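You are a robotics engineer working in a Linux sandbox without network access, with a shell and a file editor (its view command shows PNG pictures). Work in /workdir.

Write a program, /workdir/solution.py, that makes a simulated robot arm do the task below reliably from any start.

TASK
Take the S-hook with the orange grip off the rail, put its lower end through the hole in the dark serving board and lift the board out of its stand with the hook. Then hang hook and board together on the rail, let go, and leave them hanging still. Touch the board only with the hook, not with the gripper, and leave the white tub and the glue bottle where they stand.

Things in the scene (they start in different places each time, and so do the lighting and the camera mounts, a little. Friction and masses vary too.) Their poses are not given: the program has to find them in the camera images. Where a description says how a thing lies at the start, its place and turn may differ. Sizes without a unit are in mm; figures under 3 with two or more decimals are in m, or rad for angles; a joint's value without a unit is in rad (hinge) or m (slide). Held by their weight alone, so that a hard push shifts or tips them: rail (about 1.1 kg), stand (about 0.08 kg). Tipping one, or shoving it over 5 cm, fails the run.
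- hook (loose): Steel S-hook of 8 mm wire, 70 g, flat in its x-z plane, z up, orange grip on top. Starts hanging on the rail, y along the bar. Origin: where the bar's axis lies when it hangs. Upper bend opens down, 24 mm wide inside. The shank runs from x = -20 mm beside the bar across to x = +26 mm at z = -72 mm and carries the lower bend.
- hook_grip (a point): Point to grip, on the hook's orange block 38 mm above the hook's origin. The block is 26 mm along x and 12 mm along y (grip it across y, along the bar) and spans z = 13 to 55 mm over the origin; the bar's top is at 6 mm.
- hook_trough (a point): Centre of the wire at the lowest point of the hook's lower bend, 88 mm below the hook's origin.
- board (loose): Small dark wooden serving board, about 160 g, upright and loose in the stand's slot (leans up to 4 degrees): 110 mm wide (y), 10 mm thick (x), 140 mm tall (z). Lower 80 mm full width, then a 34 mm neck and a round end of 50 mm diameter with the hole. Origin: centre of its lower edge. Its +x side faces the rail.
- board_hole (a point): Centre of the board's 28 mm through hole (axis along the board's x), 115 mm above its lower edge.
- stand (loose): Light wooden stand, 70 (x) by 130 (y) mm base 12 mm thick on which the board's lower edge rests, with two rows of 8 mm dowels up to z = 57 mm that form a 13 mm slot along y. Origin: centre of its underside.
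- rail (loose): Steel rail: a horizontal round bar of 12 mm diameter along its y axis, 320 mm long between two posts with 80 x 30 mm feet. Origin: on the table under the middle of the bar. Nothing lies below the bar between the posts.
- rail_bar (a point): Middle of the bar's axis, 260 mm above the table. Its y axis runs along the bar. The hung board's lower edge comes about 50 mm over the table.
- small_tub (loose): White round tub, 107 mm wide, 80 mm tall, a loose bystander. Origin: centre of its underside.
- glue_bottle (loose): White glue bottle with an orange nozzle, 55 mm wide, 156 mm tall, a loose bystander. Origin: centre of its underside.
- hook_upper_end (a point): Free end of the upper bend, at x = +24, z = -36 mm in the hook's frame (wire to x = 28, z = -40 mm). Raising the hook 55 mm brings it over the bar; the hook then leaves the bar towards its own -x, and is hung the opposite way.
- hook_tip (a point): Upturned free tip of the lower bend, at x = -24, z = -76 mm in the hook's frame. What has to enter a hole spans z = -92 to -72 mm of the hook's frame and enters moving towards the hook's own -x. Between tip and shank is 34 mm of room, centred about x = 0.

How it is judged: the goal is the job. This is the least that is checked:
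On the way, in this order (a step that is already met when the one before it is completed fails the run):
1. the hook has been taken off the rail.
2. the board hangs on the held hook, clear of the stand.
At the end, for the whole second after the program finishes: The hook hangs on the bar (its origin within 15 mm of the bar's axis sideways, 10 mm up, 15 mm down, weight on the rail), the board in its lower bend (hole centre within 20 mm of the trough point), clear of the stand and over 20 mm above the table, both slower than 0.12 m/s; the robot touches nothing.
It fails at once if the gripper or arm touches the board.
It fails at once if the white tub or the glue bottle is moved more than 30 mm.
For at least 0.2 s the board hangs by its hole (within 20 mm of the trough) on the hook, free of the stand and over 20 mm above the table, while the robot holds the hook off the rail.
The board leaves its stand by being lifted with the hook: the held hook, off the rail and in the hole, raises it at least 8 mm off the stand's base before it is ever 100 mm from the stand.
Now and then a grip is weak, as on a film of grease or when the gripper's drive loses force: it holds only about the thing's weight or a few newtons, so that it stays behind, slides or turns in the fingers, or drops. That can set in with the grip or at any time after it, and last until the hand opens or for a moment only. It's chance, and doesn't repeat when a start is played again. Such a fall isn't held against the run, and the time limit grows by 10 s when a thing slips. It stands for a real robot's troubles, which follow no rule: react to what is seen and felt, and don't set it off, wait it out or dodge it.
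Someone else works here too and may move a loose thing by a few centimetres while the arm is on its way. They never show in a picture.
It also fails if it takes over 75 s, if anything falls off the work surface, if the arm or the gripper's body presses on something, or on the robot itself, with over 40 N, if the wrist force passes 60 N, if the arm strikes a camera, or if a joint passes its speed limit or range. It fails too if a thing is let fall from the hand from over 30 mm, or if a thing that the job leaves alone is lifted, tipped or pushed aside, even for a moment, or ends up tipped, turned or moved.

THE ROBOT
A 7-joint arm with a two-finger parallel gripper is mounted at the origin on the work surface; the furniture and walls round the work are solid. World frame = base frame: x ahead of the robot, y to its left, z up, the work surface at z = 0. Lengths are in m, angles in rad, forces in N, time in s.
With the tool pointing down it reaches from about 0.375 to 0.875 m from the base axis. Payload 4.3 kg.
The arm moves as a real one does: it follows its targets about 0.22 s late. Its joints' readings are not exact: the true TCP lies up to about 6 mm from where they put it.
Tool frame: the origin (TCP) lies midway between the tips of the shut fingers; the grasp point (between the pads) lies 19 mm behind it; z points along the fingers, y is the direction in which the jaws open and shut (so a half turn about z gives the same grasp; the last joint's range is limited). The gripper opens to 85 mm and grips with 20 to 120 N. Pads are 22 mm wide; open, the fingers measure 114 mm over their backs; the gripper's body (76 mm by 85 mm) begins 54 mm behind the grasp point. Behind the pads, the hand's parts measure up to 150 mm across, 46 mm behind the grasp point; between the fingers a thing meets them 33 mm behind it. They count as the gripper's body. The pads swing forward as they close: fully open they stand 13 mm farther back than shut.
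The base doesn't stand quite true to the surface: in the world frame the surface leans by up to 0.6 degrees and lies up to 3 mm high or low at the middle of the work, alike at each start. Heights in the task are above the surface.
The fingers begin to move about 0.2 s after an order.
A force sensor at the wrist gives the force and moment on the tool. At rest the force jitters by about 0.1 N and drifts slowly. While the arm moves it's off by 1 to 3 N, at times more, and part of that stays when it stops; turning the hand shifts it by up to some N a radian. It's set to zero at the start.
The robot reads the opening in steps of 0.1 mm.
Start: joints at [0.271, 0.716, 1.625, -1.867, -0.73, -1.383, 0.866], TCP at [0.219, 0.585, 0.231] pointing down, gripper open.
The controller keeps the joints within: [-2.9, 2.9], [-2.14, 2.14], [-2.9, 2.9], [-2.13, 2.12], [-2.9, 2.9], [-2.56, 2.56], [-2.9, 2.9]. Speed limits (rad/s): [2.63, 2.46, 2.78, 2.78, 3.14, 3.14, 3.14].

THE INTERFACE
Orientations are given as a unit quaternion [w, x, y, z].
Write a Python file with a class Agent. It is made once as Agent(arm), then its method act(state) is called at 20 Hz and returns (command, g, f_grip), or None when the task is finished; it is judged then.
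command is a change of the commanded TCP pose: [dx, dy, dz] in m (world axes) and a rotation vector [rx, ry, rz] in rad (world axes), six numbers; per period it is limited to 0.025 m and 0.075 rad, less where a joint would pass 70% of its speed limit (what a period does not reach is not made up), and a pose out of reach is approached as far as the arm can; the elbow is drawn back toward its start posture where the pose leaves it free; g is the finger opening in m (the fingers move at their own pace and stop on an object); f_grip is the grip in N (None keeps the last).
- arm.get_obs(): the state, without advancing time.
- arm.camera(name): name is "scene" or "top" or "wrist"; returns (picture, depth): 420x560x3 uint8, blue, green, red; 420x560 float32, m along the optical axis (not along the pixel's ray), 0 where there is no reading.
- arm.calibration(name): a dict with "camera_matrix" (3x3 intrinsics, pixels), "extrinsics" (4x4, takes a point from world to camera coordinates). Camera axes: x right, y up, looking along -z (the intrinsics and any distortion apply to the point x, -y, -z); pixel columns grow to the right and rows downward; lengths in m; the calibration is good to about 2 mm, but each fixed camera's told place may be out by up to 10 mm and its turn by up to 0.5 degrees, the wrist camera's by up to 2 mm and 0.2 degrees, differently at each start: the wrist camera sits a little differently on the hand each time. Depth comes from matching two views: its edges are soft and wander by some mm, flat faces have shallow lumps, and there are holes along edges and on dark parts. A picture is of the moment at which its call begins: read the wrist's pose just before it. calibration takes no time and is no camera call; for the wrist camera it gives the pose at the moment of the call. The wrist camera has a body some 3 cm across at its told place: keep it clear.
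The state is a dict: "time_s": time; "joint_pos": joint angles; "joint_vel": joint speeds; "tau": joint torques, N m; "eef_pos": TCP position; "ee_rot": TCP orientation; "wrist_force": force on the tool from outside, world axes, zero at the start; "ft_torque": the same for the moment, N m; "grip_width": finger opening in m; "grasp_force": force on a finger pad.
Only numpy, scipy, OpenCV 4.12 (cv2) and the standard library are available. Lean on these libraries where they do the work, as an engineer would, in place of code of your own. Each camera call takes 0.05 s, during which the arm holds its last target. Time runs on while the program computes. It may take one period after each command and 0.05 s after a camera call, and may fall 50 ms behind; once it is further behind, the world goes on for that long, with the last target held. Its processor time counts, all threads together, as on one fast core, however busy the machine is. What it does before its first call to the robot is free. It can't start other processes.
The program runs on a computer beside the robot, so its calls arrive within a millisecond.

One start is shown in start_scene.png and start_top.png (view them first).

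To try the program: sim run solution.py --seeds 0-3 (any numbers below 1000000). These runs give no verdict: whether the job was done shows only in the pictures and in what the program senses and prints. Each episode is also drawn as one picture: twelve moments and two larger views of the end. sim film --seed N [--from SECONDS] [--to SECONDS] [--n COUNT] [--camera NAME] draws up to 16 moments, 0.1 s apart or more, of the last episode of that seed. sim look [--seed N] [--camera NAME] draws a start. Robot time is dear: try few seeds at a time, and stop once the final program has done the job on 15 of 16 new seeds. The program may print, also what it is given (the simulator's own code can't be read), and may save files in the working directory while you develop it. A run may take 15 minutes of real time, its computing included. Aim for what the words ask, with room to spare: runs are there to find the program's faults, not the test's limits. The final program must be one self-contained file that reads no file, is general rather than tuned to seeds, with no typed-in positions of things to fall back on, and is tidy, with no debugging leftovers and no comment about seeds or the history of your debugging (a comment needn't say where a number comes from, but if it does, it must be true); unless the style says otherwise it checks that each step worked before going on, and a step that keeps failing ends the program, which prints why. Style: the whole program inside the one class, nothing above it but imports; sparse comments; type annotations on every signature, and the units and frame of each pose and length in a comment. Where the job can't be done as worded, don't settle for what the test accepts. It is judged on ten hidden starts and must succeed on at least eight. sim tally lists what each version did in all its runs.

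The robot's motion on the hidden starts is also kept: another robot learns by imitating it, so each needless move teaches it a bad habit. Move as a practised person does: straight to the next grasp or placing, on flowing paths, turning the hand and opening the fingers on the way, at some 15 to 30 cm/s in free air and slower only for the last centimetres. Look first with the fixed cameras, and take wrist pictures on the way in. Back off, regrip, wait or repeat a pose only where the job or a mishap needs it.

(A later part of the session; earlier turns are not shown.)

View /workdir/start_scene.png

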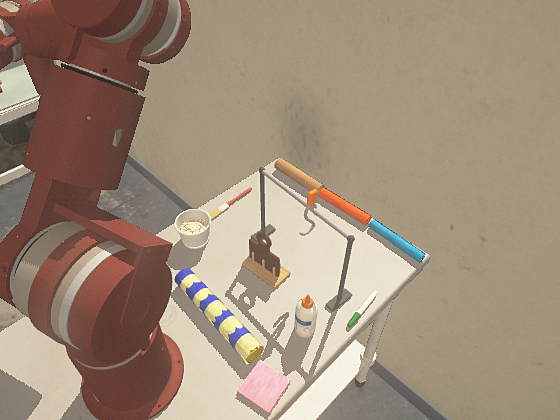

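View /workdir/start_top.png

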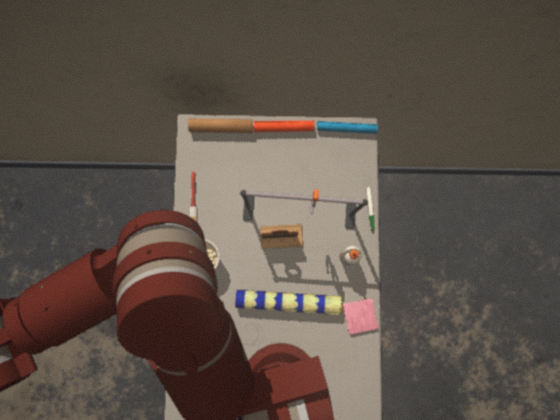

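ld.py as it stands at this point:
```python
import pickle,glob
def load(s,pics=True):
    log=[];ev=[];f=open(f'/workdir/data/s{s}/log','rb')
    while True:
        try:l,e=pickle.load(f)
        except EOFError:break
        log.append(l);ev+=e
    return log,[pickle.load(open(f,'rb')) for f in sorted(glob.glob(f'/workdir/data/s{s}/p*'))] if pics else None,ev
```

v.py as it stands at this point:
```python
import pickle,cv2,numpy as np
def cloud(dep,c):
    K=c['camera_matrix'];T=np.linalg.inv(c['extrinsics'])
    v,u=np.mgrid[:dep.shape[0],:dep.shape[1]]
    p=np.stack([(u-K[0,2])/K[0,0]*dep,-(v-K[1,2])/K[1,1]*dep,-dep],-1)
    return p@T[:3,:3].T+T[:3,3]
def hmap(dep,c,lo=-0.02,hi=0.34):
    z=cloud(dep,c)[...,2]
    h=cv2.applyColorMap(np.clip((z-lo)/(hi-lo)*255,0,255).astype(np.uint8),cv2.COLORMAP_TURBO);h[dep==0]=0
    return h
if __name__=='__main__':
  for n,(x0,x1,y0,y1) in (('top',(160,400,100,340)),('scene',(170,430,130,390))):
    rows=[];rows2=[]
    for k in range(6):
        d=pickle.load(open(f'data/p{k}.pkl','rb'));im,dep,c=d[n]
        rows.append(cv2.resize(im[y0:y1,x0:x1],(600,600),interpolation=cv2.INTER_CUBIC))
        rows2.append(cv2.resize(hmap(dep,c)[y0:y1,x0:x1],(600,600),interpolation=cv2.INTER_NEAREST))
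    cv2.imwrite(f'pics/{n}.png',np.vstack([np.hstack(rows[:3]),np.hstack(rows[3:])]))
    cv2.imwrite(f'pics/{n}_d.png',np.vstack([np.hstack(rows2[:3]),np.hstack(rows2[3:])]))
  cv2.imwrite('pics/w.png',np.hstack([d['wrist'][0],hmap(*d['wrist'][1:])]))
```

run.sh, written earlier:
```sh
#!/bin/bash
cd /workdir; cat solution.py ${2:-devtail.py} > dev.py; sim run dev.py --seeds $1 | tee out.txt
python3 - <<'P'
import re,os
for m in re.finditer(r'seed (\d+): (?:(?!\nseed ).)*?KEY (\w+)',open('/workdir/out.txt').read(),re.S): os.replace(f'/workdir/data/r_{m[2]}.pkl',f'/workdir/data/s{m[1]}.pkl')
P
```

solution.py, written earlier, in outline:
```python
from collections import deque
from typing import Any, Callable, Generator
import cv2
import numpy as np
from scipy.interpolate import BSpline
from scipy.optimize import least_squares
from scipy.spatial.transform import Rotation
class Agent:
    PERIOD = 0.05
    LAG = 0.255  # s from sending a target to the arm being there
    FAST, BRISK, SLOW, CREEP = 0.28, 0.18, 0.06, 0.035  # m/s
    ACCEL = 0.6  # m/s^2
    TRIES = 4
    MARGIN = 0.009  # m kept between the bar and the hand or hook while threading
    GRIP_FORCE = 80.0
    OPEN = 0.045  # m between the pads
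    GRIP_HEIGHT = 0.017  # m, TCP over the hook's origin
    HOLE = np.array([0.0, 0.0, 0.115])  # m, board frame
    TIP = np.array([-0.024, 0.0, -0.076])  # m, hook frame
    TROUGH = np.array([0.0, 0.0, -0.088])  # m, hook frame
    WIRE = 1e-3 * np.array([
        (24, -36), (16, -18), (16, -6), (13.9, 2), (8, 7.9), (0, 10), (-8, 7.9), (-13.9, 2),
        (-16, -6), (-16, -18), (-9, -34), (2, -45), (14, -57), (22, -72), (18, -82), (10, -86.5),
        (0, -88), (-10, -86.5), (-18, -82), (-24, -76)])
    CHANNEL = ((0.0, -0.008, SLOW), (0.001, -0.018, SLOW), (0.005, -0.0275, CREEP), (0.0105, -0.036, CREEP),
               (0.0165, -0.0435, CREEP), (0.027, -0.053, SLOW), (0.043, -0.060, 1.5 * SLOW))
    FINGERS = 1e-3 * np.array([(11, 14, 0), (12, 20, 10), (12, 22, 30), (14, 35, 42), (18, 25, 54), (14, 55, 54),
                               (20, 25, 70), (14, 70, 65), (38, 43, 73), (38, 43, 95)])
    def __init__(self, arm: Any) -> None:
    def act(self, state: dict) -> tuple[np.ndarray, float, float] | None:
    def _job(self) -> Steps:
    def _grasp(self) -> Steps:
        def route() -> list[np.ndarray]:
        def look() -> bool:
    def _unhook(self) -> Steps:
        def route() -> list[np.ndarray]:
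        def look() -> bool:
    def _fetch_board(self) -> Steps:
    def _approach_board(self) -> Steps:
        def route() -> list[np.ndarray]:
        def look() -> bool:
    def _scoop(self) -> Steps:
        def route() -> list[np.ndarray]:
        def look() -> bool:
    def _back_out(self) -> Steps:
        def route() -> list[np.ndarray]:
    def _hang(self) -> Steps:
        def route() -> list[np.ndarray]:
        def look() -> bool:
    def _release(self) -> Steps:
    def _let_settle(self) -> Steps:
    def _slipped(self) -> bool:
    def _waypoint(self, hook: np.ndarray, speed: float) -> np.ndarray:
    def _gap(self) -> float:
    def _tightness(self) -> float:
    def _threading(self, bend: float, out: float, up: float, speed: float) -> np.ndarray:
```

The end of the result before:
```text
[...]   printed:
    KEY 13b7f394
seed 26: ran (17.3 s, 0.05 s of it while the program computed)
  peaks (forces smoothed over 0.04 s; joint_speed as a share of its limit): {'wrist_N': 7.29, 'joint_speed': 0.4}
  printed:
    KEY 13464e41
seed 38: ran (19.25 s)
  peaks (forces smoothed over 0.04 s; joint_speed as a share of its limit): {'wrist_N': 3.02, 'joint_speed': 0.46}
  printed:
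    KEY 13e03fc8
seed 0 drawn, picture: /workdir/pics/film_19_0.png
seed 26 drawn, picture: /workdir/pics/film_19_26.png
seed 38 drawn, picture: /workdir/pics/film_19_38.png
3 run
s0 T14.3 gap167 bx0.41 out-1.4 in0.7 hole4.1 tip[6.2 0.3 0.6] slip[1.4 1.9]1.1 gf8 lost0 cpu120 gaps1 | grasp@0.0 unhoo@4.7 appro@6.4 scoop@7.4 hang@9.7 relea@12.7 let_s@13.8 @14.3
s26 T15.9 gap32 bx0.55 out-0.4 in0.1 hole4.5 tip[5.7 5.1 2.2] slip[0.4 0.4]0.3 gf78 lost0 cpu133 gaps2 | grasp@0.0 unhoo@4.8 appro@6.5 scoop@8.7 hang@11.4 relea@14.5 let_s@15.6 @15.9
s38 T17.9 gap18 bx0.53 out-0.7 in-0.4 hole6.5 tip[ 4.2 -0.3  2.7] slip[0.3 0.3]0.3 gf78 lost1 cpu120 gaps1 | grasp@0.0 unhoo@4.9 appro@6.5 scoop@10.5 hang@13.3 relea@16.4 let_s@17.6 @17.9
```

```bash
cd /workdir; python3 - <<'E'
from ld import load
from solution import Agent as A
import numpy as np
np.set_printoptions(precision=1,suppress=True,linewidth=250,floatmode='fixed')
log,_,_=load(0,False)
for l in log:
    s=l['s']
    if 4.4<s['time_s']<12.8 and (s['grasp_force']<76 or l['cpu']>0.03): print(round(s['time_s'],2),round(s['grasp_force'],1),round(s['grip_width']*1e3,1),(A._vector(l['held'])*([1e3]*3+[57.3]*3))[[0,2,4]],s['wrist_force'])
E
```

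View /workdir/pics/film_19_38.png

```text
4.45 0.0 24.3 [ 10.6 -15.4 -17.2] [ 1.7 -2.1 -1.5]
4.5 0.0 16.7 [ 10.6 -15.4 -17.2] [ 1.6 -2.3 -1.0]
4.65 77.7 11.0 [  8.9 -15.9 -17.3] [ 1.5 -2.2 -1.6]
4.8 57.7 11.3 [  9.0 -15.9 -17.4] [ 1.5 -2.2 -1.7]
4.9 8.5 11.9 [  9.0 -15.9 -17.4] [ 1.8 -2.5 -1.4]
4.95 8.0 11.9 [  9.0 -15.9 -17.4] [ 1.4 -1.9 -2.0]
5.0 8.0 11.9 [  9.0 -15.7 -17.2] [ 1.5 -2.5 -2.0]
5.1 8.0 11.9 [  9.0 -15.7 -17.2] [ 0.4 -2.2 -2.9]
5.15 8.0 11.9 [  9.0 -15.7 -17.2] [-0.3 -3.0 -2.8]
5.2 8.0 11.9 [  9.4 -15.9 -17.8] [ 1.8 -3.3 -2.2]
5.3 8.0 11.9 [  9.4 -15.9 -17.8] [ 2.2 -2.3 -1.8]
5.35 8.0 11.9 [  9.4 -15.9 -17.8] [ 1.7 -1.9 -0.8]
5.4 8.0 11.9 [  9.7 -16.1 -17.8] [ 1.1 -1.6 -2.5]
5.5 8.0 11.9 [  9.7 -16.1 -17.8] [ 0.8 -2.8 -1.6]
5.55 8.0 11.9 [  9.7 -16.1 -17.8] [ 1.4 -1.8 -0.7]
5.6 8.0 11.9 [  9.7 -15.9 -18.1] [ 1.3 -2.0 -1.2]
5.7 8.0 11.9 [  9.7 -15.9 -18.1] [ 1.6 -2.6 -1.3]
5.75 8.0 11.9 [  9.7 -15.9 -18.1] [ 1.8 -2.6 -1.1]
5.8 8.0 11.9 [  9.6 -16.1 -17.9] [ 1.9 -2.2 -1.5]
5.9 8.0 11.9 [  9.6 -16.1 -17.9] [ 1.5 -3.4 -0.9]
5.95 8.0 11.9 [  9.6 -16.1 -17.9] [ 2.4 -2.4 -1.3]
6.0 8.0 11.9 [  9.7 -16.2 -18.0] [ 2.3 -1.6 -1.2]
6.1 7.9 11.9 [  9.7 -16.2 -18.0] [ 1.9 -1.5 -1.4]
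6.15 7.9 11.9 [  9.7 -16.2 -18.0] [ 1.5 -1.9 -1.0]
6.2 7.9 11.9 [  9.3 -16.8 -17.0] [ 1.9 -2.4 -1.1]
6.4 81.3 11.0 [ 10.2 -17.4 -18.0] [ 1.2 -2.5 -2.3]
6.6 81.4 11.0 [ 10.1 -17.3 -18.0] [ 1.2 -2.7 -1.4]
6.8 81.4 11.0 [ 10.2 -17.4 -17.9] [ 1.4 -2.7 -1.4]
7.0 81.5 11.0 [ 10.2 -17.5 -17.9] [ 1.5 -2.3 -0.3]
7.2 81.5 11.0 [ 10.2 -17.5 -18.0] [ 0.0 -2.8 -1.0]
7.4 81.5 11.0 [ 10.2 -17.4 -17.8] [ 0.7 -1.7  0.5]
7.6 81.5 11.0 [ 10.1 -17.4 -17.9] [ 1.7 -2.5 -2.7]
7.8 81.5 11.0 [ 10.1 -17.4 -17.8] [ 1.8 -1.8 -1.4]
8.0 81.5 11.0 [ 10.2 -17.4 -17.8] [ 0.7 -2.8 -1.6]
8.2 81.6 11.0 [ 10.1 -17.4 -17.9] [ 0.9 -2.3 -1.1]
8.4 81.6 11.0 [ 10.3 -17.5 -17.9] [ 1.4 -3.2 -0.7]
8.6 81.6 11.0 [ 10.3 -17.4 -17.8] [ 1.8 -3.3 -2.2]
8.8 81.6 11.0 [ 10.1 -17.3 -17.9] [ 1.9 -2.4 -1.8]
9.0 81.5 11.0 [ 10.1 -17.4 -17.7] [ 0.9 -3.3 -2.3]
9.2 81.5 11.0 [ 10.2 -17.4 -17.9] [ 1.7 -3.1 -3.3]
9.4 81.5 11.0 [ 10.2 -17.4 -17.9] [ 0.4 -2.7 -2.6]
9.6 81.5 11.0 [ 10.1 -17.4 -17.9] [ 2.9 -3.3 -1.9]
9.8 81.5 11.0 [ 10.1 -17.4 -17.9] [ 1.4 -2.2 -2.6]
10.0 81.5 11.0 [ 10.1 -17.3 -17.9] [ 1.5 -1.8 -3.5]
10.2 81.5 11.0 [ 10.1 -17.3 -17.9] [ 0.3 -1.3 -3.8]
10.4 81.5 11.0 [ 10.2 -17.3 -17.9] [ 0.5 -1.5 -2.6]
10.6 81.5 11.0 [ 10.3 -17.4 -17.8] [ 2.2 -3.0 -2.8]
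10.8 81.5 11.0 [ 10.2 -17.4 -17.8] [ 0.5 -4.0 -2.4]
11.0 81.5 11.0 [ 10.3 -17.5 -17.8] [ 1.5 -2.3 -3.6]
11.2 81.5 11.0 [ 10.2 -17.4 -17.9] [ 0.6 -1.3 -3.6]
11.4 81.5 11.0 [ 10.2 -17.4 -17.9] [ 1.5 -2.6 -3.4]
11.6 81.5 11.0 [ 10.2 -17.5 -17.8] [ 1.0 -2.2 -2.6]
11.8 81.5 11.0 [ 10.2 -17.6 -17.8] [ 1.4 -2.1 -2.7]
12.0 81.5 11.0 [ 10.2 -17.4 -17.9] [ 1.7 -2.7 -3.5]
12.2 81.5 11.0 [ 10.2 -17.5 -17.9] [ 1.4 -2.7 -2.2]
12.4 81.5 11.0 [ 10.3 -17.4 -17.9] [ 0.4 -1.8 -3.8]
```

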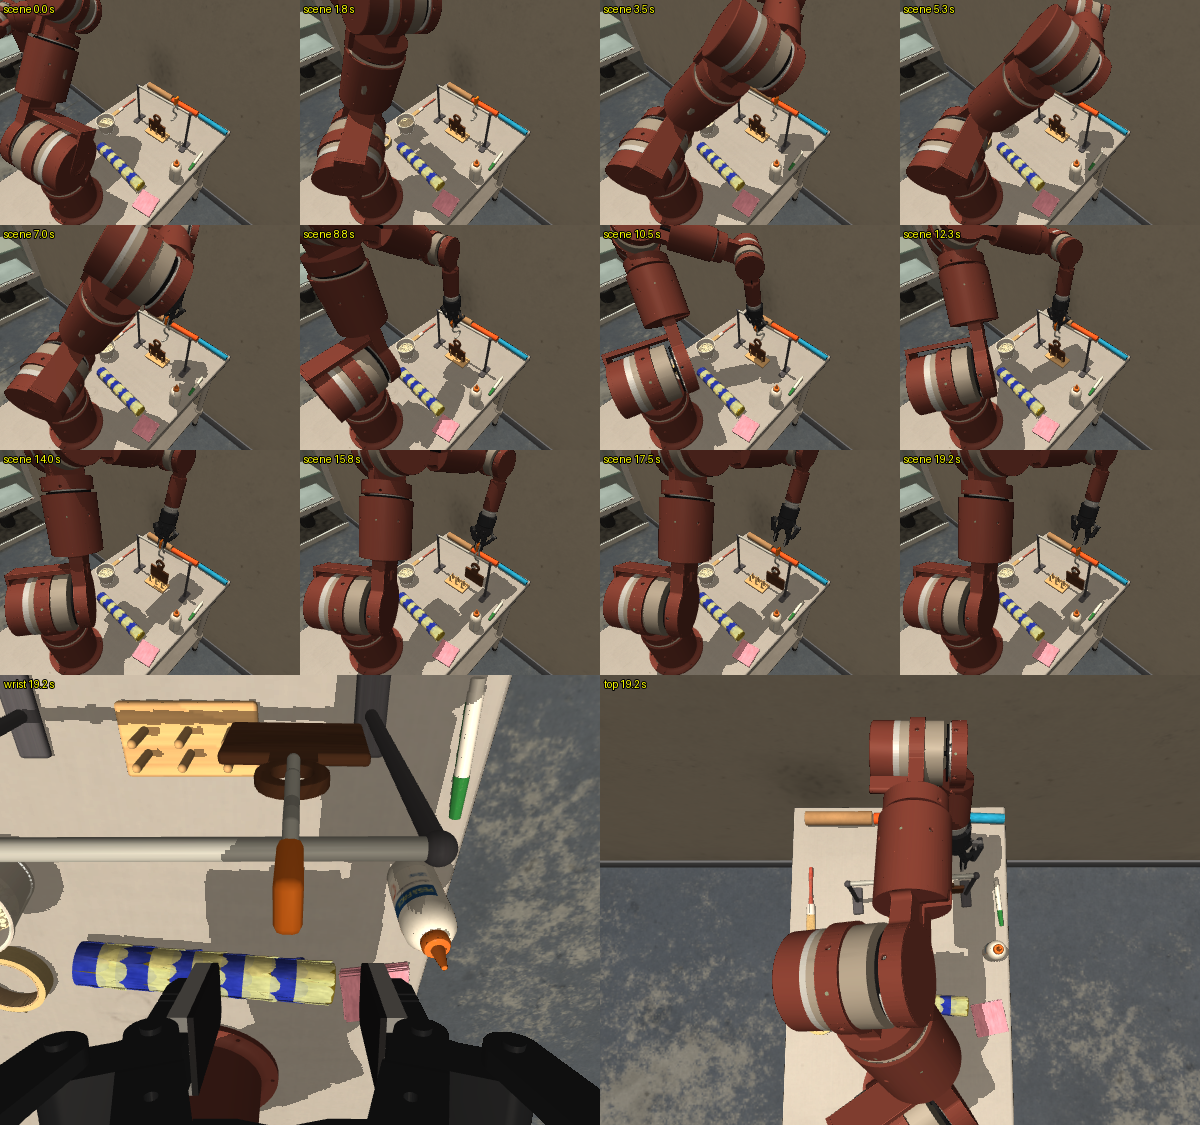

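```bash
cd /workdir; cat > ends.py <<'E'
import sys,glob,cv2,numpy as np,os
T=[]
for s in sys.argv[1:]:
    f=max(glob.glob(f'pics/film_*_{s}.png'),key=os.path.getmtime);im=cv2.imread(f)
    t=np.hstack([cv2.resize(im[675:,:600],(340,255)),cv2.resize(im[500:640,1000:1150],(273,255),interpolation=cv2.INTER_CUBIC)]);cv2.putText(t,s,(4,20),0,0.7,(0,255,0),2);T.append(t)
while len(T)%3:T.append(T[0]*0)
cv2.imwrite('pics/ends.png',np.vstack([np.hstack(T[i:i+3]) for i in range(0,len(T),3)]))
E
cat > batch.sh <<'E'
#!/bin/bash
cd /workdir; L=$(seq $1 $2); ./run.sh $1-$2 $3 | grep -v -e KEY -e drawn -e 'printed:' | sed 's/(forces smoothed.*limit)//'; python3 sm.py $L; python3 ends.py $L
E
chmod +x batch.sh; ./batch.sh 200 211
```

View /workdir/pics/ends.png

```text
seed 200: ran (16.3 s)
  peaks : {'wrist_N': 2.66, 'joint_speed': 0.27}
seed 201: ran (24.95 s)
  peaks : {'wrist_N': 2.79, 'joint_speed': 0.34}
    Gripping the hook afresh.
seed 202: ran (19.4 s, 0.05 s of it while the program computed)
  peaks : {'wrist_N': 6.98, 'joint_speed': 0.31}
    Gripping the hook afresh.
seed 203: ran (15.85 s)
  peaks : {'wrist_N': 2.62, 'joint_speed': 0.28}
seed 204: ran (15.6 s)
  peaks : {'wrist_N': 3.08, 'joint_speed': 0.29}
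seed 205: ran (16.4 s)
  peaks : {'wrist_N': 3.31, 'joint_speed': 0.35}
seed 206: ran (17.6 s)
  peaks : {'wrist_N': 3.05, 'joint_speed': 0.41}
seed 207: ran (15.85 s)
  peaks : {'wrist_N': 3.5, 'joint_speed': 0.31}
seed 208: ran (17.05 s)
  peaks : {'wrist_N': 5.0, 'joint_speed': 0.28}
seed 209: ran (17.45 s)
  peaks : {'wrist_N': 3.0, 'joint_speed': 0.25}
seed 210: ran (16.4 s)
  peaks : {'wrist_N': 10.2, 'joint_speed': 0.28}
seed 211: ran (16.6 s)
  peaks : {'wrist_N': 3.61, 'joint_speed': 0.31}
12 run
s200 T14.9 gap118 bx0.53 out-0.9 in0.2 hole5.0 tip[ 7.0 -1.0  1.9] slip[0.3 0.5]0.5 gf78 lost0 cpu110 gaps1 | grasp@0.0 unhoo@4.9 appro@6.6 scoop@8.1 hang@10.2 relea@13.5 let_s@14.6 @14.9
s201 T23.6 gap195 bx0.48 out-1.1 in-0.1 hole4.4 tip[6.5 1.4 0.8] slip[1.2 3.9]1.3 gf5 lost0 cpu115 gaps1 | grasp@0.0 unhoo@5.3 hang@7.0 relea@10.2 grasp@11.3 unhoo@13.0 appro@14.7 scoop@16.2 hang@18.4 relea@21.9 let_s@23.1 @23.6
s202 T18.1 gap197 bx0.45 out-0.8 in0.7 hole4.9 tip[8.0 0.8 1.0] slip[1.2 0.7]0.5 gf5 lost1 cpu121 gaps2 | grasp@0.0 unhoo@5.0 relea@5.5 grasp@6.5 unhoo@7.9 appro@9.8 scoop@11.2 hang@13.3 relea@16.5 let_s@17.7 @18.1
s203 T14.5 gap73 bx0.47 out-1.3 in0.4 hole3.1 tip[4.3 1.6 1.3] slip[0.2 0.4]0.3 gf78 lost0 cpu127 gaps1 | grasp@0.0 unhoo@4.7 appro@6.5 scoop@8.0 hang@10.2 relea@13.1 let_s@14.2 @14.5
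s204 T14.2 gap70 bx0.50 out-0.9 in0.8 hole3.2 tip[6.3 1.5 1.3] slip[0.2 0.3]0.4 gf78 lost0 cpu169 gaps2 | grasp@0.0 unhoo@4.8 appro@6.5 scoop@7.8 hang@10.0 relea@12.7 let_s@13.8 @14.2
s205 T15.1 gap121 bx0.46 out-0.9 in0.9 hole4.7 tip[ 4.5 -0.7  2.8] slip[0.3 0.5]0.4 gf78 lost1 cpu130 gaps1 | grasp@0.0 unhoo@5.1 appro@6.8 scoop@8.2 hang@10.3 relea@13.4 let_s@14.6 @15.1
s206 T16.2 gap51 bx0.51 out-1.2 in0.2 hole1.8 tip[ 5.4 -0.4  1.9] slip[0.3 0.4]0.4 gf78 lost1 cpu103 gaps1 | grasp@0.0 unhoo@4.9 appro@6.5 scoop@8.5 hang@11.1 relea@14.1 let_s@15.2 @16.2
s207 T14.5 gap98 bx0.43 out-1.1 in0.5 hole4.8 tip[2.9 0.4 2.2] slip[0.4 0.4]0.5 gf78 lost0 cpu107 gaps1 | grasp@0.0 unhoo@4.7 appro@6.4 scoop@7.8 hang@9.9 relea@12.9 let_s@14.0 @14.5
s208 T15.7 gap186 bx0.51 out-0.2 in0.9 hole4.6 tip[ 7.1 -1.3  1.3] slip[0.3 0.3]0.3 gf78 lost1 cpu112 gaps1 | grasp@0.0 unhoo@5.1 appro@6.9 scoop@8.3 hang@10.4 relea@14.1 let_s@15.3 @15.7
s209 T16.1 gap124 bx0.42 out-0.6 in0.6 hole4.5 tip[ 5.3 -1.8  2.2] slip[0.4 0.4]0.5 gf78 lost0 cpu147 gaps1 | grasp@0.0 unhoo@4.7 appro@6.3 scoop@8.0 hang@10.1 relea@13.6 let_s@14.7 @16.1
s210 T15.1 gap93 bx0.52 out-0.2 in1.0 hole3.8 tip[6.0 1.6 1.3] slip[0.3 0.3]0.6 gf78 lost0 cpu140 gaps1 | grasp@0.0 unhoo@4.8 appro@6.6 scoop@8.1 hang@10.4 relea@13.6 let_s@14.7 @15.1
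s211 T15.2 gap228 bx0.42 out-0.5 in0.7 hole4.4 tip[3.6 0.9 2.0] slip[0.3 0.3]0.4 gf78 lost1 cpu168 gaps2 | grasp@0.0 unhoo@4.8 appro@6.7 scoop@8.0 hang@10.2 relea@13.7 let_s@14.9 @15.2
```

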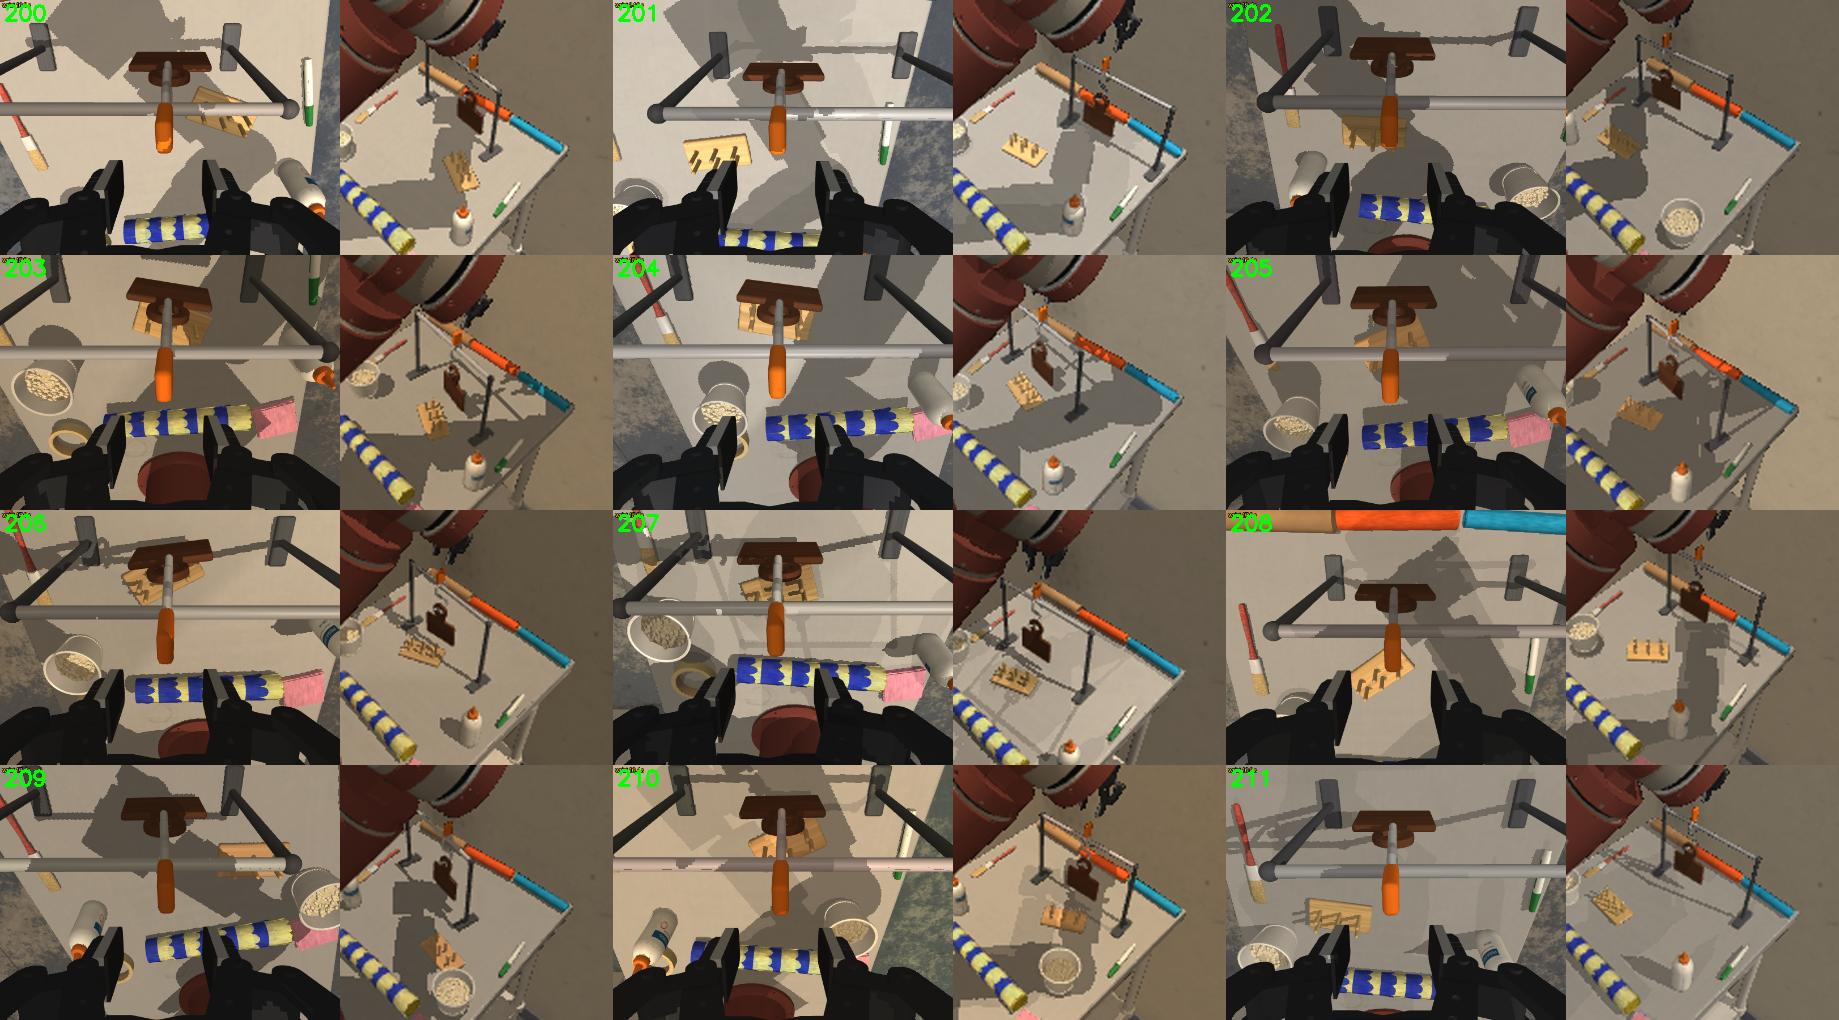

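```bash
cd /workdir; cat > gr.py <<'E'
import sys
from ld import load
from solution import Agent as A
import numpy as np
np.set_printoptions(precision=1,suppress=True,linewidth=250,floatmode='fixed')
log,_,ev=load(sys.argv[1],False);last=0
for l in log:
    s=l['s'];new=l['npic']!=last;last=l['npic']
    if float(sys.argv[2])<s['time_s']<float(sys.argv[3]) and (new or len(sys.argv)>4): print(round(s['time_s'],2),last-1,l['ph'][-22:],round(s['grasp_force'],1),round(s['grip_width']*1e3,1),'held',(A._vector(l['held'])*([1e3]*3+[57.3]*3))[[0,2,4]],'hk/bar',A._apply(np.linalg.inv(l['bar']),l['hook'][:3,3])*1e3,s['wrist_force'],' '.join(f'{e[1][1:3]}{e[2]}:{e[4]:.2f}' for e in ev if new and e[0]==last-1))
E
python3 gr.py 201 5 11.5; echo; python3 gr.py 202 4.6 8.5 1; cat > mv.py <<'E'
import sys
from ld import load
from solution import Agent as A
import numpy as np
np.set_printoptions(precision=0,suppress=True,linewidth=250,floatmode='fixed')
for sd in sys.argv[1:]:
    log,_,ev=load(sd,False);o=[]
    for a,b in zip(log,log[1:]):
        for k,f in(('board',lambda l:A._apply(l['board'],A.HOLE)),('bar',lambda l:l['bar'][:3,3]),('hook',lambda l:l['hook'][:3,3])):
            d=(f(b)-f(a))*1e3
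            if np.linalg.norm(d)>(5 if b['s']['time_s']>3.7 else 17) and(k!='hook' or 'grasp' in b['ph']):o.append(f"{k}@{b['s']['time_s']:.1f}{d}")
    bad=[(e[0],e[1][1:3],round(e[4],2)) for e in ev if e[4]<0.9]
    print(sd,*o,'| low',bad[:12],len(bad))
E
python3 mv.py $(seq 200 211)
```

```text
5.3 25 _unhook/_follow 77.9 11.0 held [  4.4 -15.9  -9.5] hk/bar [-0.5 -1.9  0.0] [ 0.2  0.4 -0.0] la2781:1.00 ho300:1.00
5.4 26 _unhook/_follow 77.9 11.0 held [  4.5 -15.9  -9.5] hk/bar [-0.9 -1.9  1.0] [ 0.1  0.1 -0.6] ho300:1.00 bo487:1.00
5.6 27 _unhook/_follow 77.9 11.0 held [  4.5 -15.7  -9.4] hk/bar [-1.1 -0.2  2.8] [-0.1 -0.4 -0.7] ho300:1.00 bo519:1.00
5.8 28 _unhook/_follow 77.9 11.0 held [  4.4 -16.0  -9.4] hk/bar [-0.7 -0.5 12.3] [-0.4  0.3 -1.0] ho300:1.00 bo626:1.00
6.0 29 _unhook/_follow 4.8 12.0 held [  4.7 -16.7  -9.8] hk/bar [-2.3 -0.1 22.4] [-0.2 -0.0 -0.7] ho300:1.00 bo721:1.00
6.2 30 _unhook/_follow 81.3 11.0 held [  5.4 -19.4  -9.7] hk/bar [-5.3  0.5 27.9] [ 0.6  0.4 -0.8] ho300:1.00 bo749:1.00
6.4 31 _unhook/_follow 81.3 11.0 held [  5.5 -19.6  -9.8] hk/bar [-10.0  -2.2  33.0] [ 1.2 -0.5 -0.7] ho300:1.00 bo744:1.00
6.6 32 _unhook/_follow 81.3 11.0 held [  5.5 -19.6  -9.8] hk/bar [-13.2  -2.4  40.5] [ 0.3  0.3 -0.8] ho300:1.00 bo767:1.00
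6.8 33 _unhook/_follow 81.3 11.0 held [  5.4 -19.5  -9.7] hk/bar [-17.3  -2.6  48.9] [-0.5 -0.7 -2.5] ho300:1.00 bo764:0.99
7.0 34 _hang/_follow 81.3 11.0 held [  5.5 -19.5  -9.8] hk/bar [-29.1  -2.5  53.9] [-0.2 -1.1 -1.0] ho300:1.00
7.2 35 _hang/_follow 81.3 11.0 held [  5.4 -19.5  -9.6] hk/bar [-40.4   0.1  59.6] [ 0.8 -0.2  0.0] ho300:1.00 la2197:1.00
7.4 36 _hang/_follow 81.3 11.0 held [  5.5 -19.5  -9.8] hk/bar [-46.8   4.4  60.6] [ 0.5 -0.5 -0.3] ho300:1.00 la2313:1.00
7.6 37 _hang/_follow 81.4 11.0 held [  5.6 -19.5  -9.7] hk/bar [-49.5  13.9  52.3] [ 0.3 -0.7 -0.7] ho300:1.00 la2422:1.00
7.8 38 _hang/_follow 81.4 11.0 held [  5.6 -19.6  -9.9] hk/bar [-50.2  23.5  50.6] [-0.1 -1.5 -0.1] ho300:1.00 la2478:1.00
8.0 39 _hang/_follow 81.4 11.0 held [  5.5 -19.5  -9.7] hk/bar [-47.3  44.0  59.9] [-0.6 -1.1 -0.2] ho300:1.00 la2396:0.99
8.2 40 _hang/_follow 81.4 11.0 held [  5.5 -19.5  -9.8] hk/bar [-43.7  55.0  67.2] [ 0.9 -0.9  0.8] ho300:1.00 la2181:0.98
8.4 41 _hang/_follow 81.5 11.0 held [  5.4 -19.4  -9.7] hk/bar [-43.9  56.1  63.2] [ 0.3 -0.3  0.1] ho300:1.00 la2243:0.98
8.6 42 _hang/_follow 81.5 11.0 held [  5.6 -19.5  -9.8] hk/bar [-35.8  54.0  59.2] [ 0.8 -0.3  0.4] ho300:1.00 la2204:0.98
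8.8 43 _hang/_follow 81.5 11.0 held [  5.4 -19.4  -9.7] hk/bar [-24.5  55.1  52.6] [0.0 0.1 0.1] ho300:1.00
9.0 44 _hang/_follow 81.5 11.0 held [  5.5 -19.6  -9.7] hk/bar [-17.7  55.6  45.9] [-0.5  0.3  0.5] ho300:1.00
9.2 45 _hang/_follow 81.5 11.0 held [  5.4 -19.4  -9.8] hk/bar [-12.8  54.5  41.3] [-0.2  0.2 -0.4] ho300:1.00
9.4 46 _hang/_follow 81.5 11.0 held [  5.5 -19.6  -9.6] hk/bar [-9.6 53.3 35.5] [ 0.6  0.7 -0.4] ho300:1.00
9.6 47 _hang/_follow 81.5 11.0 held [  5.6 -19.5  -9.7] hk/bar [-5.1 54.8 28.9] [-1.1 -0.2 -0.5] ho300:1.00
9.8 48 _hang/_follow 81.5 11.0 held [  5.5 -19.6  -9.8] hk/bar [-0.3 55.0 21.6] [-0.9 -0.1 -0.0] ho300:1.00
10.0 49 _hang/_follow 81.5 11.0 held [  5.5 -19.6  -9.7] hk/bar [ 1.6 54.6 10.7] [ 0.9 -1.0 -0.1] ho300:1.00
11.35 50 _grasp/_follow 0.0 45.0 held [  5.8 -16.5  -9.3] hk/bar [-0.0 57.0  0.0] [-0.4 -0.2  0.4] ho233:1.00

4.65 22 _grasp/_wait 0.0 45.0 held [  8.3 -16.0 -13.4] hk/bar [  0.0 -12.3   0.0] [0.4 0.1 0.3] 
4.7 22 _grasp/_wait 0.0 39.1 held [  8.3 -16.0 -13.4] hk/bar [  0.0 -12.3   0.0] [ 0.6 -0.2 -0.5] 
4.75 22 _grasp/_wait 0.0 31.7 held [  8.3 -16.0 -13.4] hk/bar [  0.0 -12.3   0.0] [ 0.4 -0.1 -0.3] 
4.8 22 _grasp/_wait 0.0 24.3 held [  8.3 -16.0 -13.4] hk/bar [  0.0 -12.3   0.0] [ 0.5  0.1 -0.2] 
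4.85 22 _grasp/_wait 0.0 16.7 held [  8.3 -16.0 -13.4] hk/bar [  0.0 -12.3   0.0] [ 0.5  0.3 -0.2] 
4.9 22 _grasp/_wait 77.8 11.1 held [  8.3 -16.0 -13.4] hk/bar [  0.0 -12.3   0.0] [1.1 1.3 2.8] 
4.95 22 _grasp/_wait 78.0 11.1 held [  8.3 -16.0 -13.4] hk/bar [  0.0 -12.3   0.0] [1.2 1.2 4.6] 
5.0 24 _unhook/_follow 78.1 11.1 held [  7.1 -15.6 -13.6] hk/bar [ -0.5 -12.6  -0.1] [1.3 1.4 5.0] ho300:1.00 bo659:1.00
5.15 24 _unhook/_follow 57.7 11.3 held [  7.1 -15.6 -13.6] hk/bar [ -0.5 -12.6  -0.1] [ 0.0  0.1 -1.1] 
5.2 24 _unhook/_follow 10.6 11.9 held [  7.1 -15.6 -13.6] hk/bar [ -0.5 -12.6  -0.1] [ 0.4  0.2 -1.4] 
5.25 25 _unhook/_follow 6.2 12.0 held [  7.4 -16.0 -13.5] hk/bar [ -0.1 -13.1   0.3] [ 0.2  0.1 -1.2] ho300:1.00 bo651:0.99
5.35 25 _unhook/_follow 5.6 12.0 held [  7.4 -16.0 -13.5] hk/bar [ -0.1 -13.1   0.3] [ 0.1  0.6 -1.3] 
5.4 25 _unhook/_follow 5.5 12.0 held [  7.4 -16.0 -13.5] hk/bar [ -0.1 -13.1   0.3] [-0.1 -0.2 -2.0] 
5.45 26 _release/_wait 5.0 12.0 held [ 10.7 -23.0 -14.7] hk/bar [ -0.0 -15.4   0.1] [ 0.9  0.7 -1.0] ho300:1.00 bo717:1.00
5.55 26 _release/_wait 3.8 12.0 held [ 10.7 -23.0 -14.7] hk/bar [ -0.0 -15.4   0.1] [ 0.5  0.3 -0.1] 
5.6 26 _release/_wait 3.4 12.0 held [ 10.7 -23.0 -14.7] hk/bar [ -0.0 -15.4   0.1] [0.9 0.3 0.3] 
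5.65 26 _release/_wait 5.1 11.9 held [ 10.7 -23.0 -14.7] hk/bar [ -0.0 -15.4   0.1] [ 0.2  0.6 -1.4] 
5.7 26 _release/_wait 5.5 11.9 held [ 10.7 -23.0 -14.7] hk/bar [ -0.0 -15.4   0.1] [ 0.5  0.8 -0.9] 
5.75 26 _release/_follow 0.0 17.7 held [ 10.7 -23.0 -14.7] hk/bar [ -0.0 -15.4   0.1] [ 0.6  0.0 -0.0] 
5.8 26 _release/_follow 0.0 25.2 held [ 10.7 -23.0 -14.7] hk/bar [ -0.0 -15.4   0.1] [ 0.6  0.6 -0.1] 
5.85 26 _release/_follow 0.0 32.7 held [ 10.7 -23.0 -14.7] hk/bar [ -0.0 -15.4   0.1] [1.0 0.1 0.3] 
5.9 26 _release/_follow 0.0 40.1 held [ 10.7 -23.0 -14.7] hk/bar [ -0.0 -15.4   0.1] [ 0.7  0.1 -0.1] 
5.95 26 _release/_follow 0.0 44.7 held [ 10.7 -23.0 -14.7] hk/bar [ -0.0 -15.4   0.1] [ 0.4 -0.2 -0.9] 
6.0 26 _release/_follow 0.0 44.9 held [ 10.7 -23.0 -14.7] hk/bar [ -0.0 -15.4   0.1] [ 0.7 -0.5 -1.8] 
6.05 26 _release/_follow 0.0 45.0 held [ 10.7 -23.0 -14.7] hk/bar [ -0.0 -15.4   0.1] [ 1.1 -0.5 -2.1] 
6.1 26 _release/_follow 0.0 45.0 held [ 10.7 -23.0 -14.7] hk/bar [ -0.0 -15.4   0.1] [-0.3 -0.2 -1.8] 
6.15 26 _release/_follow 0.0 45.0 held [ 10.7 -23.0 -14.7] hk/bar [ -0.0 -15.4   0.1] [ 0.4  0.8 -0.6] 
6.2 26 _release/_follow 0.0 45.0 held [ 10.7 -23.0 -14.7] hk/bar [ -0.0 -15.4   0.1] [ 0.8  0.2 -1.0] 
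6.25 26 _release/_follow 0.0 45.0 held [ 10.7 -23.0 -14.7] hk/bar [ -0.0 -15.4   0.1] [ 0.4  0.9 -1.3] 
6.3 26 _release/_follow 0.0 45.0 held [ 10.7 -23.0 -14.7] hk/bar [ -0.0 -15.4   0.1] [ 1.4 -0.5 -1.5] 
6.35 26 _release/_wait 0.0 45.0 held [ 10.7 -23.0 -14.7] hk/bar [ -0.0 -15.4   0.1] [ 3.0  0.2 -0.2] 
6.4 26 _release/_wait 0.0 45.0 held [ 10.7 -23.0 -14.7] hk/bar [ -0.0 -15.4   0.1] [1.8 0.1 0.3] 
6.45 26 _release/_wait 0.0 45.0 held [ 10.7 -23.0 -14.7] hk/bar [ -0.0 -15.4   0.1] [ 0.8  0.3 -0.9] 
6.5 27 _grasp/_follow 0.0 45.0 held [  8.3 -16.0 -13.4] hk/bar [  0.0 -12.3   0.0] [ 0.8  0.7 -0.6] ho256:1.00
6.6 27 _grasp/_follow 0.0 45.0 held [  8.3 -16.0 -13.4] hk/bar [  0.0 -12.3   0.0] [ 0.4 -0.4 -0.6] 
6.65 28 _grasp/_follow 0.0 45.0 held [  8.3 -16.0 -13.4] hk/bar [  0.0 -12.7   0.0] [ 0.5 -0.1 -0.3] la1946:0.99 ho261:1.00 bo550:0.99
6.75 28 _grasp/_follow 0.0 45.0 held [  8.3 -16.0 -13.4] hk/bar [  0.0 -12.7   0.0] [ 0.6 -0.0  0.1] 
6.8 28 _grasp/_follow 0.0 45.0 held [  8.3 -16.0 -13.4] hk/bar [  0.0 -12.7   0.0] [ 0.4 -0.4  0.6] 
6.85 29 _grasp/_follow 0.0 45.0 held [  8.3 -16.0 -13.4] hk/bar [  0.0 -11.1   0.0] [ 0.8 -0.2  1.1] la2021:0.99 ho253:1.00 bo565:0.99
6.95 29 _grasp/_follow 0.0 45.0 held [  8.3 -16.0 -13.4] hk/bar [  0.0 -11.1   0.0] [ 0.2  0.9 -0.0] 
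7.0 29 _grasp/_follow 0.0 45.0 held [  8.3 -16.0 -13.4] hk/bar [  0.0 -11.1   0.0] [ 1.4 -1.1  0.4] 
7.05 30 _grasp/_follow 0.0 45.0 held [  8.3 -16.0 -13.4] hk/bar [  0.0 -13.7   0.0] [ 0.7  1.0 -0.8] la2303:1.00 ho300:1.00 bo425:1.00
7.15 30 _grasp/_follow 0.0 45.0 held [  8.3 -16.0 -13.4] hk/bar [  0.0 -13.7   0.0] [0.4 1.3 0.3] 
7.2 30 _grasp/_follow 0.0 45.0 held [  8.3 -16.0 -13.4] hk/bar [  0.0 -13.7   0.0] [ 1.2  0.4 -0.2] 
7.25 31 _grasp/_follow 0.0 45.0 held [  8.3 -16.0 -13.4] hk/bar [  0.0 -12.8   0.0] [ 0.9  0.6 -0.1] la2621:1.00 ho300:1.00 bo385:1.00
7.35 31 _grasp/_wait 0.0 45.0 held [  8.3 -16.0 -13.4] hk/bar [  0.0 -12.8   0.0] [1.1 0.3 0.0] 
7.4 31 _grasp/_wait 0.0 45.0 held [  8.3 -16.0 -13.4] hk/bar [  0.0 -12.8   0.0] [ 0.9 -0.0 -1.0] 
7.45 31 _grasp/_wait 0.0 45.0 held [  8.3 -16.0 -13.4] hk/bar [  0.0 -12.8   0.0] [ 0.3  0.2 -1.2] 
7.5 31 _grasp/_wait 0.0 45.0 held [  8.3 -16.0 -13.4] hk/bar [  0.0 -12.8   0.0] [ 1.0  0.7 -0.1] 
7.55 31 _grasp/_wait 0.0 45.0 held [  8.3 -16.0 -13.4] hk/bar [  0.0 -12.8   0.0] [0.8 0.2 0.1] 
7.6 31 _grasp/_wait 0.0 39.1 held [  8.3 -16.0 -13.4] hk/bar [  0.0 -12.8   0.0] [ 0.3 -0.3 -1.0] 
7.65 31 _grasp/_wait 0.0 31.7 held [  8.3 -16.0 -13.4] hk/bar [  0.0 -12.8   0.0] [ 0.5 -0.2 -0.7] 
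7.7 31 _grasp/_wait 0.0 24.3 held [  8.3 -16.0 -13.4] hk/bar [  0.0 -12.8   0.0] [ 0.5  0.1 -0.4] 
7.75 31 _grasp/_wait 0.0 16.7 held [  8.3 -16.0 -13.4] hk/bar [  0.0 -12.8   0.0] [ 0.4 -0.1 -0.5] 
7.8 31 _grasp/_wait 77.8 11.1 held [  8.3 -16.0 -13.4] hk/bar [  0.0 -12.8   0.0] [0.9 0.8 2.2] 
7.85 31 _grasp/_wait 77.8 11.1 held [  8.3 -16.0 -13.4] hk/bar [  0.0 -12.8   0.0] [0.4 0.2 3.1] 
7.9 32 _unhook/_follow 77.9 11.1 held [  8.1 -16.1 -13.4] hk/bar [  0.0 -14.2  -0.2] [0.1 0.4 3.8] la2846:1.00 ho300:1.00
8.0 32 _unhook/_follow 78.3 11.1 held [  8.1 -16.1 -13.4] hk/bar [  0.0 -14.2  -0.2] [0.1 0.9 6.3] 
8.05 33 _unhook/_follow 78.4 11.1 held [  8.1 -16.2 -13.4] hk/bar [  0.1 -14.2  -0.4] [0.2 1.3 6.7] ho300:1.00 bo718:1.00
8.15 33 _unhook/_follow 78.4 11.1 held [  8.1 -16.2 -13.4] hk/bar [  0.1 -14.2  -0.4] [0.4 1.1 6.8] 
8.2 33 _unhook/_follow 78.3 11.1 held [  8.1 -16.2 -13.4] hk/bar [  0.1 -14.2  -0.4] [-0.2  0.4  1.7] 
8.25 34 _unhook/_follow 77.8 11.1 held [  8.2 -16.3 -13.4] hk/bar [  0.2 -14.8   0.5] [ 0.2  0.7 -1.2] ho300:1.00 bo741:1.00
8.35 34 _unhook/_follow 77.8 11.1 held [  8.2 -16.3 -13.4] hk/bar [  0.2 -14.8   0.5] [ 0.9  0.0 -1.4] 
8.4 34 _unhook/_follow 77.8 11.1 held [  8.2 -16.3 -13.4] hk/bar [  0.2 -14.8   0.5] [ 0.4 -0.0 -1.7] 
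8.45 35 _unhook/_follow 77.8 11.1 held [  8.0 -16.1 -13.4] hk/bar [ -0.4 -18.5  14.4] [ 1.2  0.6 -1.6] ho300:1.00 bo755:0.99
200 board@2.8[10. 14. -0.] | low [] 0
201 hook@11.3[ -2.   2. -11.] | low [] 0
202 | low [(61, 'bo', 0.86), (66, 'bo', 0.86)] 2
203 bar@7.4[1. 5. 0.] | low [] 0
204 bar@3.0[ 3. 18.  1.] | low [(10, 'bo', 0.85)] 1
205 bar@11.6[-1. -6.  0.] | low [] 0
206 bar@3.0[ 3. 19.  0.] bar@7.4[-1. -5. -0.] | low [] 0
207 board@1.6[-8. 18. -0.] hook@2.6[-5. 17.  1.] | low [(14, 'la', 0.88)] 1
208 | low [] 0
209 bar@7.0[2. 5. 0.] | low [] 0
210 | low [] 0
211 bar@2.6[ 8. 23.  0.] | low [(55, 'bo', 0.86), (57, 'bo', 0.87)] 2
```

```bash
cd /workdir; cat > th.py <<'E'
import sys
from ld import load
from solution import Agent as A
import numpy as np
np.set_printoptions(precision=1,suppress=True,linewidth=250,floatmode='fixed')
Z=np.array([10,20,26,30,34,38,42,46,50,54])
for name in('unhook','hang'):
  R=[];G=[]
  for sd in sys.argv[1:]:
    log,_,ev=load(sd,False)
    if sum('grasp' in b['ph'] and 'grasp' not in a['ph'] for a,b in zip(log,log[1:])):continue
    idx=[i for i,l in enumerate(log) if name in l['ph']];L=log[idx[0]:idx[-1]+4]
    for out,f in((R,lambda l:A._hand(l['s'])),(G,lambda l:A._pose(*l['goal']))):
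        q=[]
        for l in L:
            B=np.linalg.inv(f(l)@l['held'])@l['bar'];p=B[:3,3]-B[:3,1]*B[1,3]/B[1,1];q.append(p[[0,2]]*[1e3,-1e3])
        q=np.array(q);q=q[(q[:,0]<36)];q=q[np.argsort(q[:,1])];out.append(np.interp(Z,q[:,1],q[:,0]))
  print(name,Z,'\n goal',np.mean(G,0),'\n act ',np.mean(R,0),'\n sd  ',np.std(R,0))
a=A.__new__(A);X=np.arange(-5,35,0.1)
for z in Z[:8]:
    d=a._hook_distance(np.c_[X,0*X,0*X-z]/1e3)*1e3-6;ok=(d>0)&(X>z-45);print(z,X[ok][0].round(1),X[ok][np.r_[np.diff(X[ok])>0.15,True]][0].round(1),end=' | ')
E
python3 th.py $(seq 200 211) 26 38
```

```text
unhook [10 20 26 30 34 38 42 46 50 54] 
 goal [ 0.4  2.0  4.5  6.7  9.3 12.1 15.4 19.4 24.0 30.5] 
 act  [ 1.3  1.5  4.0  6.2  8.2 10.3 13.3 17.8 24.3 31.6] 
 sd   [0.6 0.4 0.3 0.4 0.6 0.7 1.1 1.8 1.1 0.5]
hang [10 20 26 30 34 38 42 46 50 54] 
 goal [ 0.3  2.0  4.5  6.7  9.3 12.2 15.5 19.3 23.9 30.0] 
 act  [-2.0  0.7  4.6  6.9  9.3 11.9 15.1 19.6 24.7 30.4] 
 sd   [0.7 0.6 0.6 0.4 0.3 0.4 0.5 0.9 0.6 1.4]
10 -5.0 6.0 | 20 -4.2 6.2 | 26 -1.5 8.6 | 30 1.2 10.3 | 34 5.2 12.1 | 38 9.2 13.9 | 42 13.2 16.0 | 46 17.2 23.9 |
```

```bash
cd /workdir; cat > col.py <<'E'
import sys
from ld import load
from v import *
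from solution import Agent as A
np.set_printoptions(precision=0,suppress=True,linewidth=250,floatmode='fixed')
a=A.__new__(A)
for sd in sys.argv[1:]:
    log,pics,ev=load(sd);l=[l for l in log if 'scoop' in l['ph']][0];l=[m for m in log if m['npic']==l['npic']-3][0];l2=[l for l in log if 'unhook' in l['ph']][2]
    o=f'{sd}'
    def st(i,f):
        n,s,c,im,d=pics[i];P=cloud(d,c)[d>0];h=cv2.cvtColor(cv2.blur(im,(3,3)) if n=='wrist' else im,cv2.COLOR_BGR2HSV)[d>0];m=f(P)
        return f"{m.sum()} "+''.join(str(np.percentile(h[m][:,k],[10,90]).astype(int)) for k in range(3)) if m.any() else '-'
    def brd(tol):
        def f(P):
            L=A._apply(np.linalg.inv(l['board']),P);return (abs(a._board_distance(L))<tol)&(L[:,2]>0.05)
        return f
    def blk(P):
        L=A._apply(np.linalg.inv(l2['hook']),P);return (abs(L-[0,0,0.036])<[0.016,0.005,0.018]).all(1)
    def bar(P):
        L=A._apply(np.linalg.inv(l2['bar']),P);return (np.hypot(L[:,0],L[:,2])<0.007)&(abs(L[:,1])<0.14)
    print(sd,'board',st(l['npic']-1,brd(0.002)),'grip',st(l2['npic']-1,blk),'bar',st(l2['npic']-1,bar),'| scene',st(0,brd(0.008)),'top',st(1,brd(0.008)))
E
python3 col.py $(seq 200 211) 0 26 38
```

```text
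200 board 4107 [ 9 11][145 178][50 82] grip 3017 [13 14][249 255][127 180] bar 13148 [10 14][19 23][112 212] | scene 334 [ 7 14][117 170][ 49 145] top 101 [ 6 13][127 203][21 80]
201 board 3729 [11 12][158 178][52 93] grip 2865 [14 14][251 255][127 172] bar 13098 [ 7 60][1 4][114 216] | scene 371 [ 9 13][128 162][ 70 105] top 125 [ 8 14][126 197][28 96]
202 board 3944 [10 12][148 169][55 64] grip 3167 [13 14][245 253][126 143] bar 13819 [ 0 20][5 9][ 98 186] | scene 263 [ 9 13][117 158][ 66 130] top 145 [ 8 16][132 176][ 34 103]
203 board 2864 [11 12][110 151][ 71 117] grip 3301 [12 14][211 254][165 227] bar 12778 [18 26][ 7 11][137 226] | scene 215 [ 8 13][130 160][ 54 110] top 78 [ 8 12][149 182][44 85]
204 board 1282 [11 12][136 166][ 64 119] grip 3289 [14 15][253 255][158 220] bar 12523 [107 115][4 9][141 229] | scene 237 [ 9 14][123 161][ 55 113] top 91 [ 8 12][146 174][35 89]
205 board 4158 [10 12][149 162][ 70 106] grip 3384 [14 14][249 255][169 197] bar 11292 [  0 173][4 7][142 214] | scene 240 [ 8 13][112 164][61 89] top 108 [ 7 14][139 191][30 62]
206 board 1399 [10 12][ 97 138][ 68 107] grip 3382 [10 13][187 249][110 138] bar 11097 [17 23][13 19][103 193] | scene 285 [10 13][ 83 125][101 148] top 102 [ 8 12][103 133][ 67 104]
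207 board 3321 [10 12][149 173][ 51 100] grip 3352 [14 14][245 255][115 143] bar 13519 [24 36][ 7 11][122 224] | scene 356 [ 9 14][ 67 114][ 77 118] top 28 [ 8 16][142 175][54 99]
208 board 2560 [11 14][119 150][48 79] grip 2608 [12 14][216 249][118 133] bar 11690 [ 0 12][11 16][ 91 119] | scene 410 [10 14][ 81 105][ 92 105] top 59 [ 9 12][153 182][47 95]
209 board 4766 [10 12][149 165][ 64 109] grip 3287 [13 14][241 251][130 140] bar 13705 [27 34][14 19][119 218] | scene 128 [ 9 12][127 169][ 63 139] top 129 [ 7 14][ 78 130][ 45 100]
210 board 2809 [10 12][162 190][46 71] grip 3355 [13 13][249 255][126 139] bar 13704 [2 6][23 28][109 195] | scene 425 [ 8 13][133 172][65 91] top 7 [ 8 10][160 182][57 86]
211 board 2727 [11 12][131 154][70 93] grip 3092 [12 14][226 254][139 182] bar 10393 [ 90 108][4 7][119 178] | scene 106 [10 14][ 73 129][ 78 136] top 68 [ 8 13][138 170][ 57 129]
0 board 3051 [10 13][139 166][42 77] grip 3249 [14 14][245 253][120 125] bar 11833 [60 90][3 6][ 86 166] | scene 205 [10 15][70 98][ 89 117] top 97 [ 8 14][130 175][33 89]
26 board 1661 [10 13][144 166][41 71] grip 3270 [14 14][246 255][135 191] bar 13896 [ 90 105][5 9][100 220] | scene 141 [10 14][113 162][ 58 144] top 25 [ 8 12][102 136][62 99]
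38 board 1611 [12 16][111 145][ 59 121] grip 3359 [12 14][189 250][110 149] bar 10768 [39 45][10 16][101 232] | scene 314 [ 8 14][112 169][ 57 154] top 148 [ 8 14][ 70 132][ 47 103]
```

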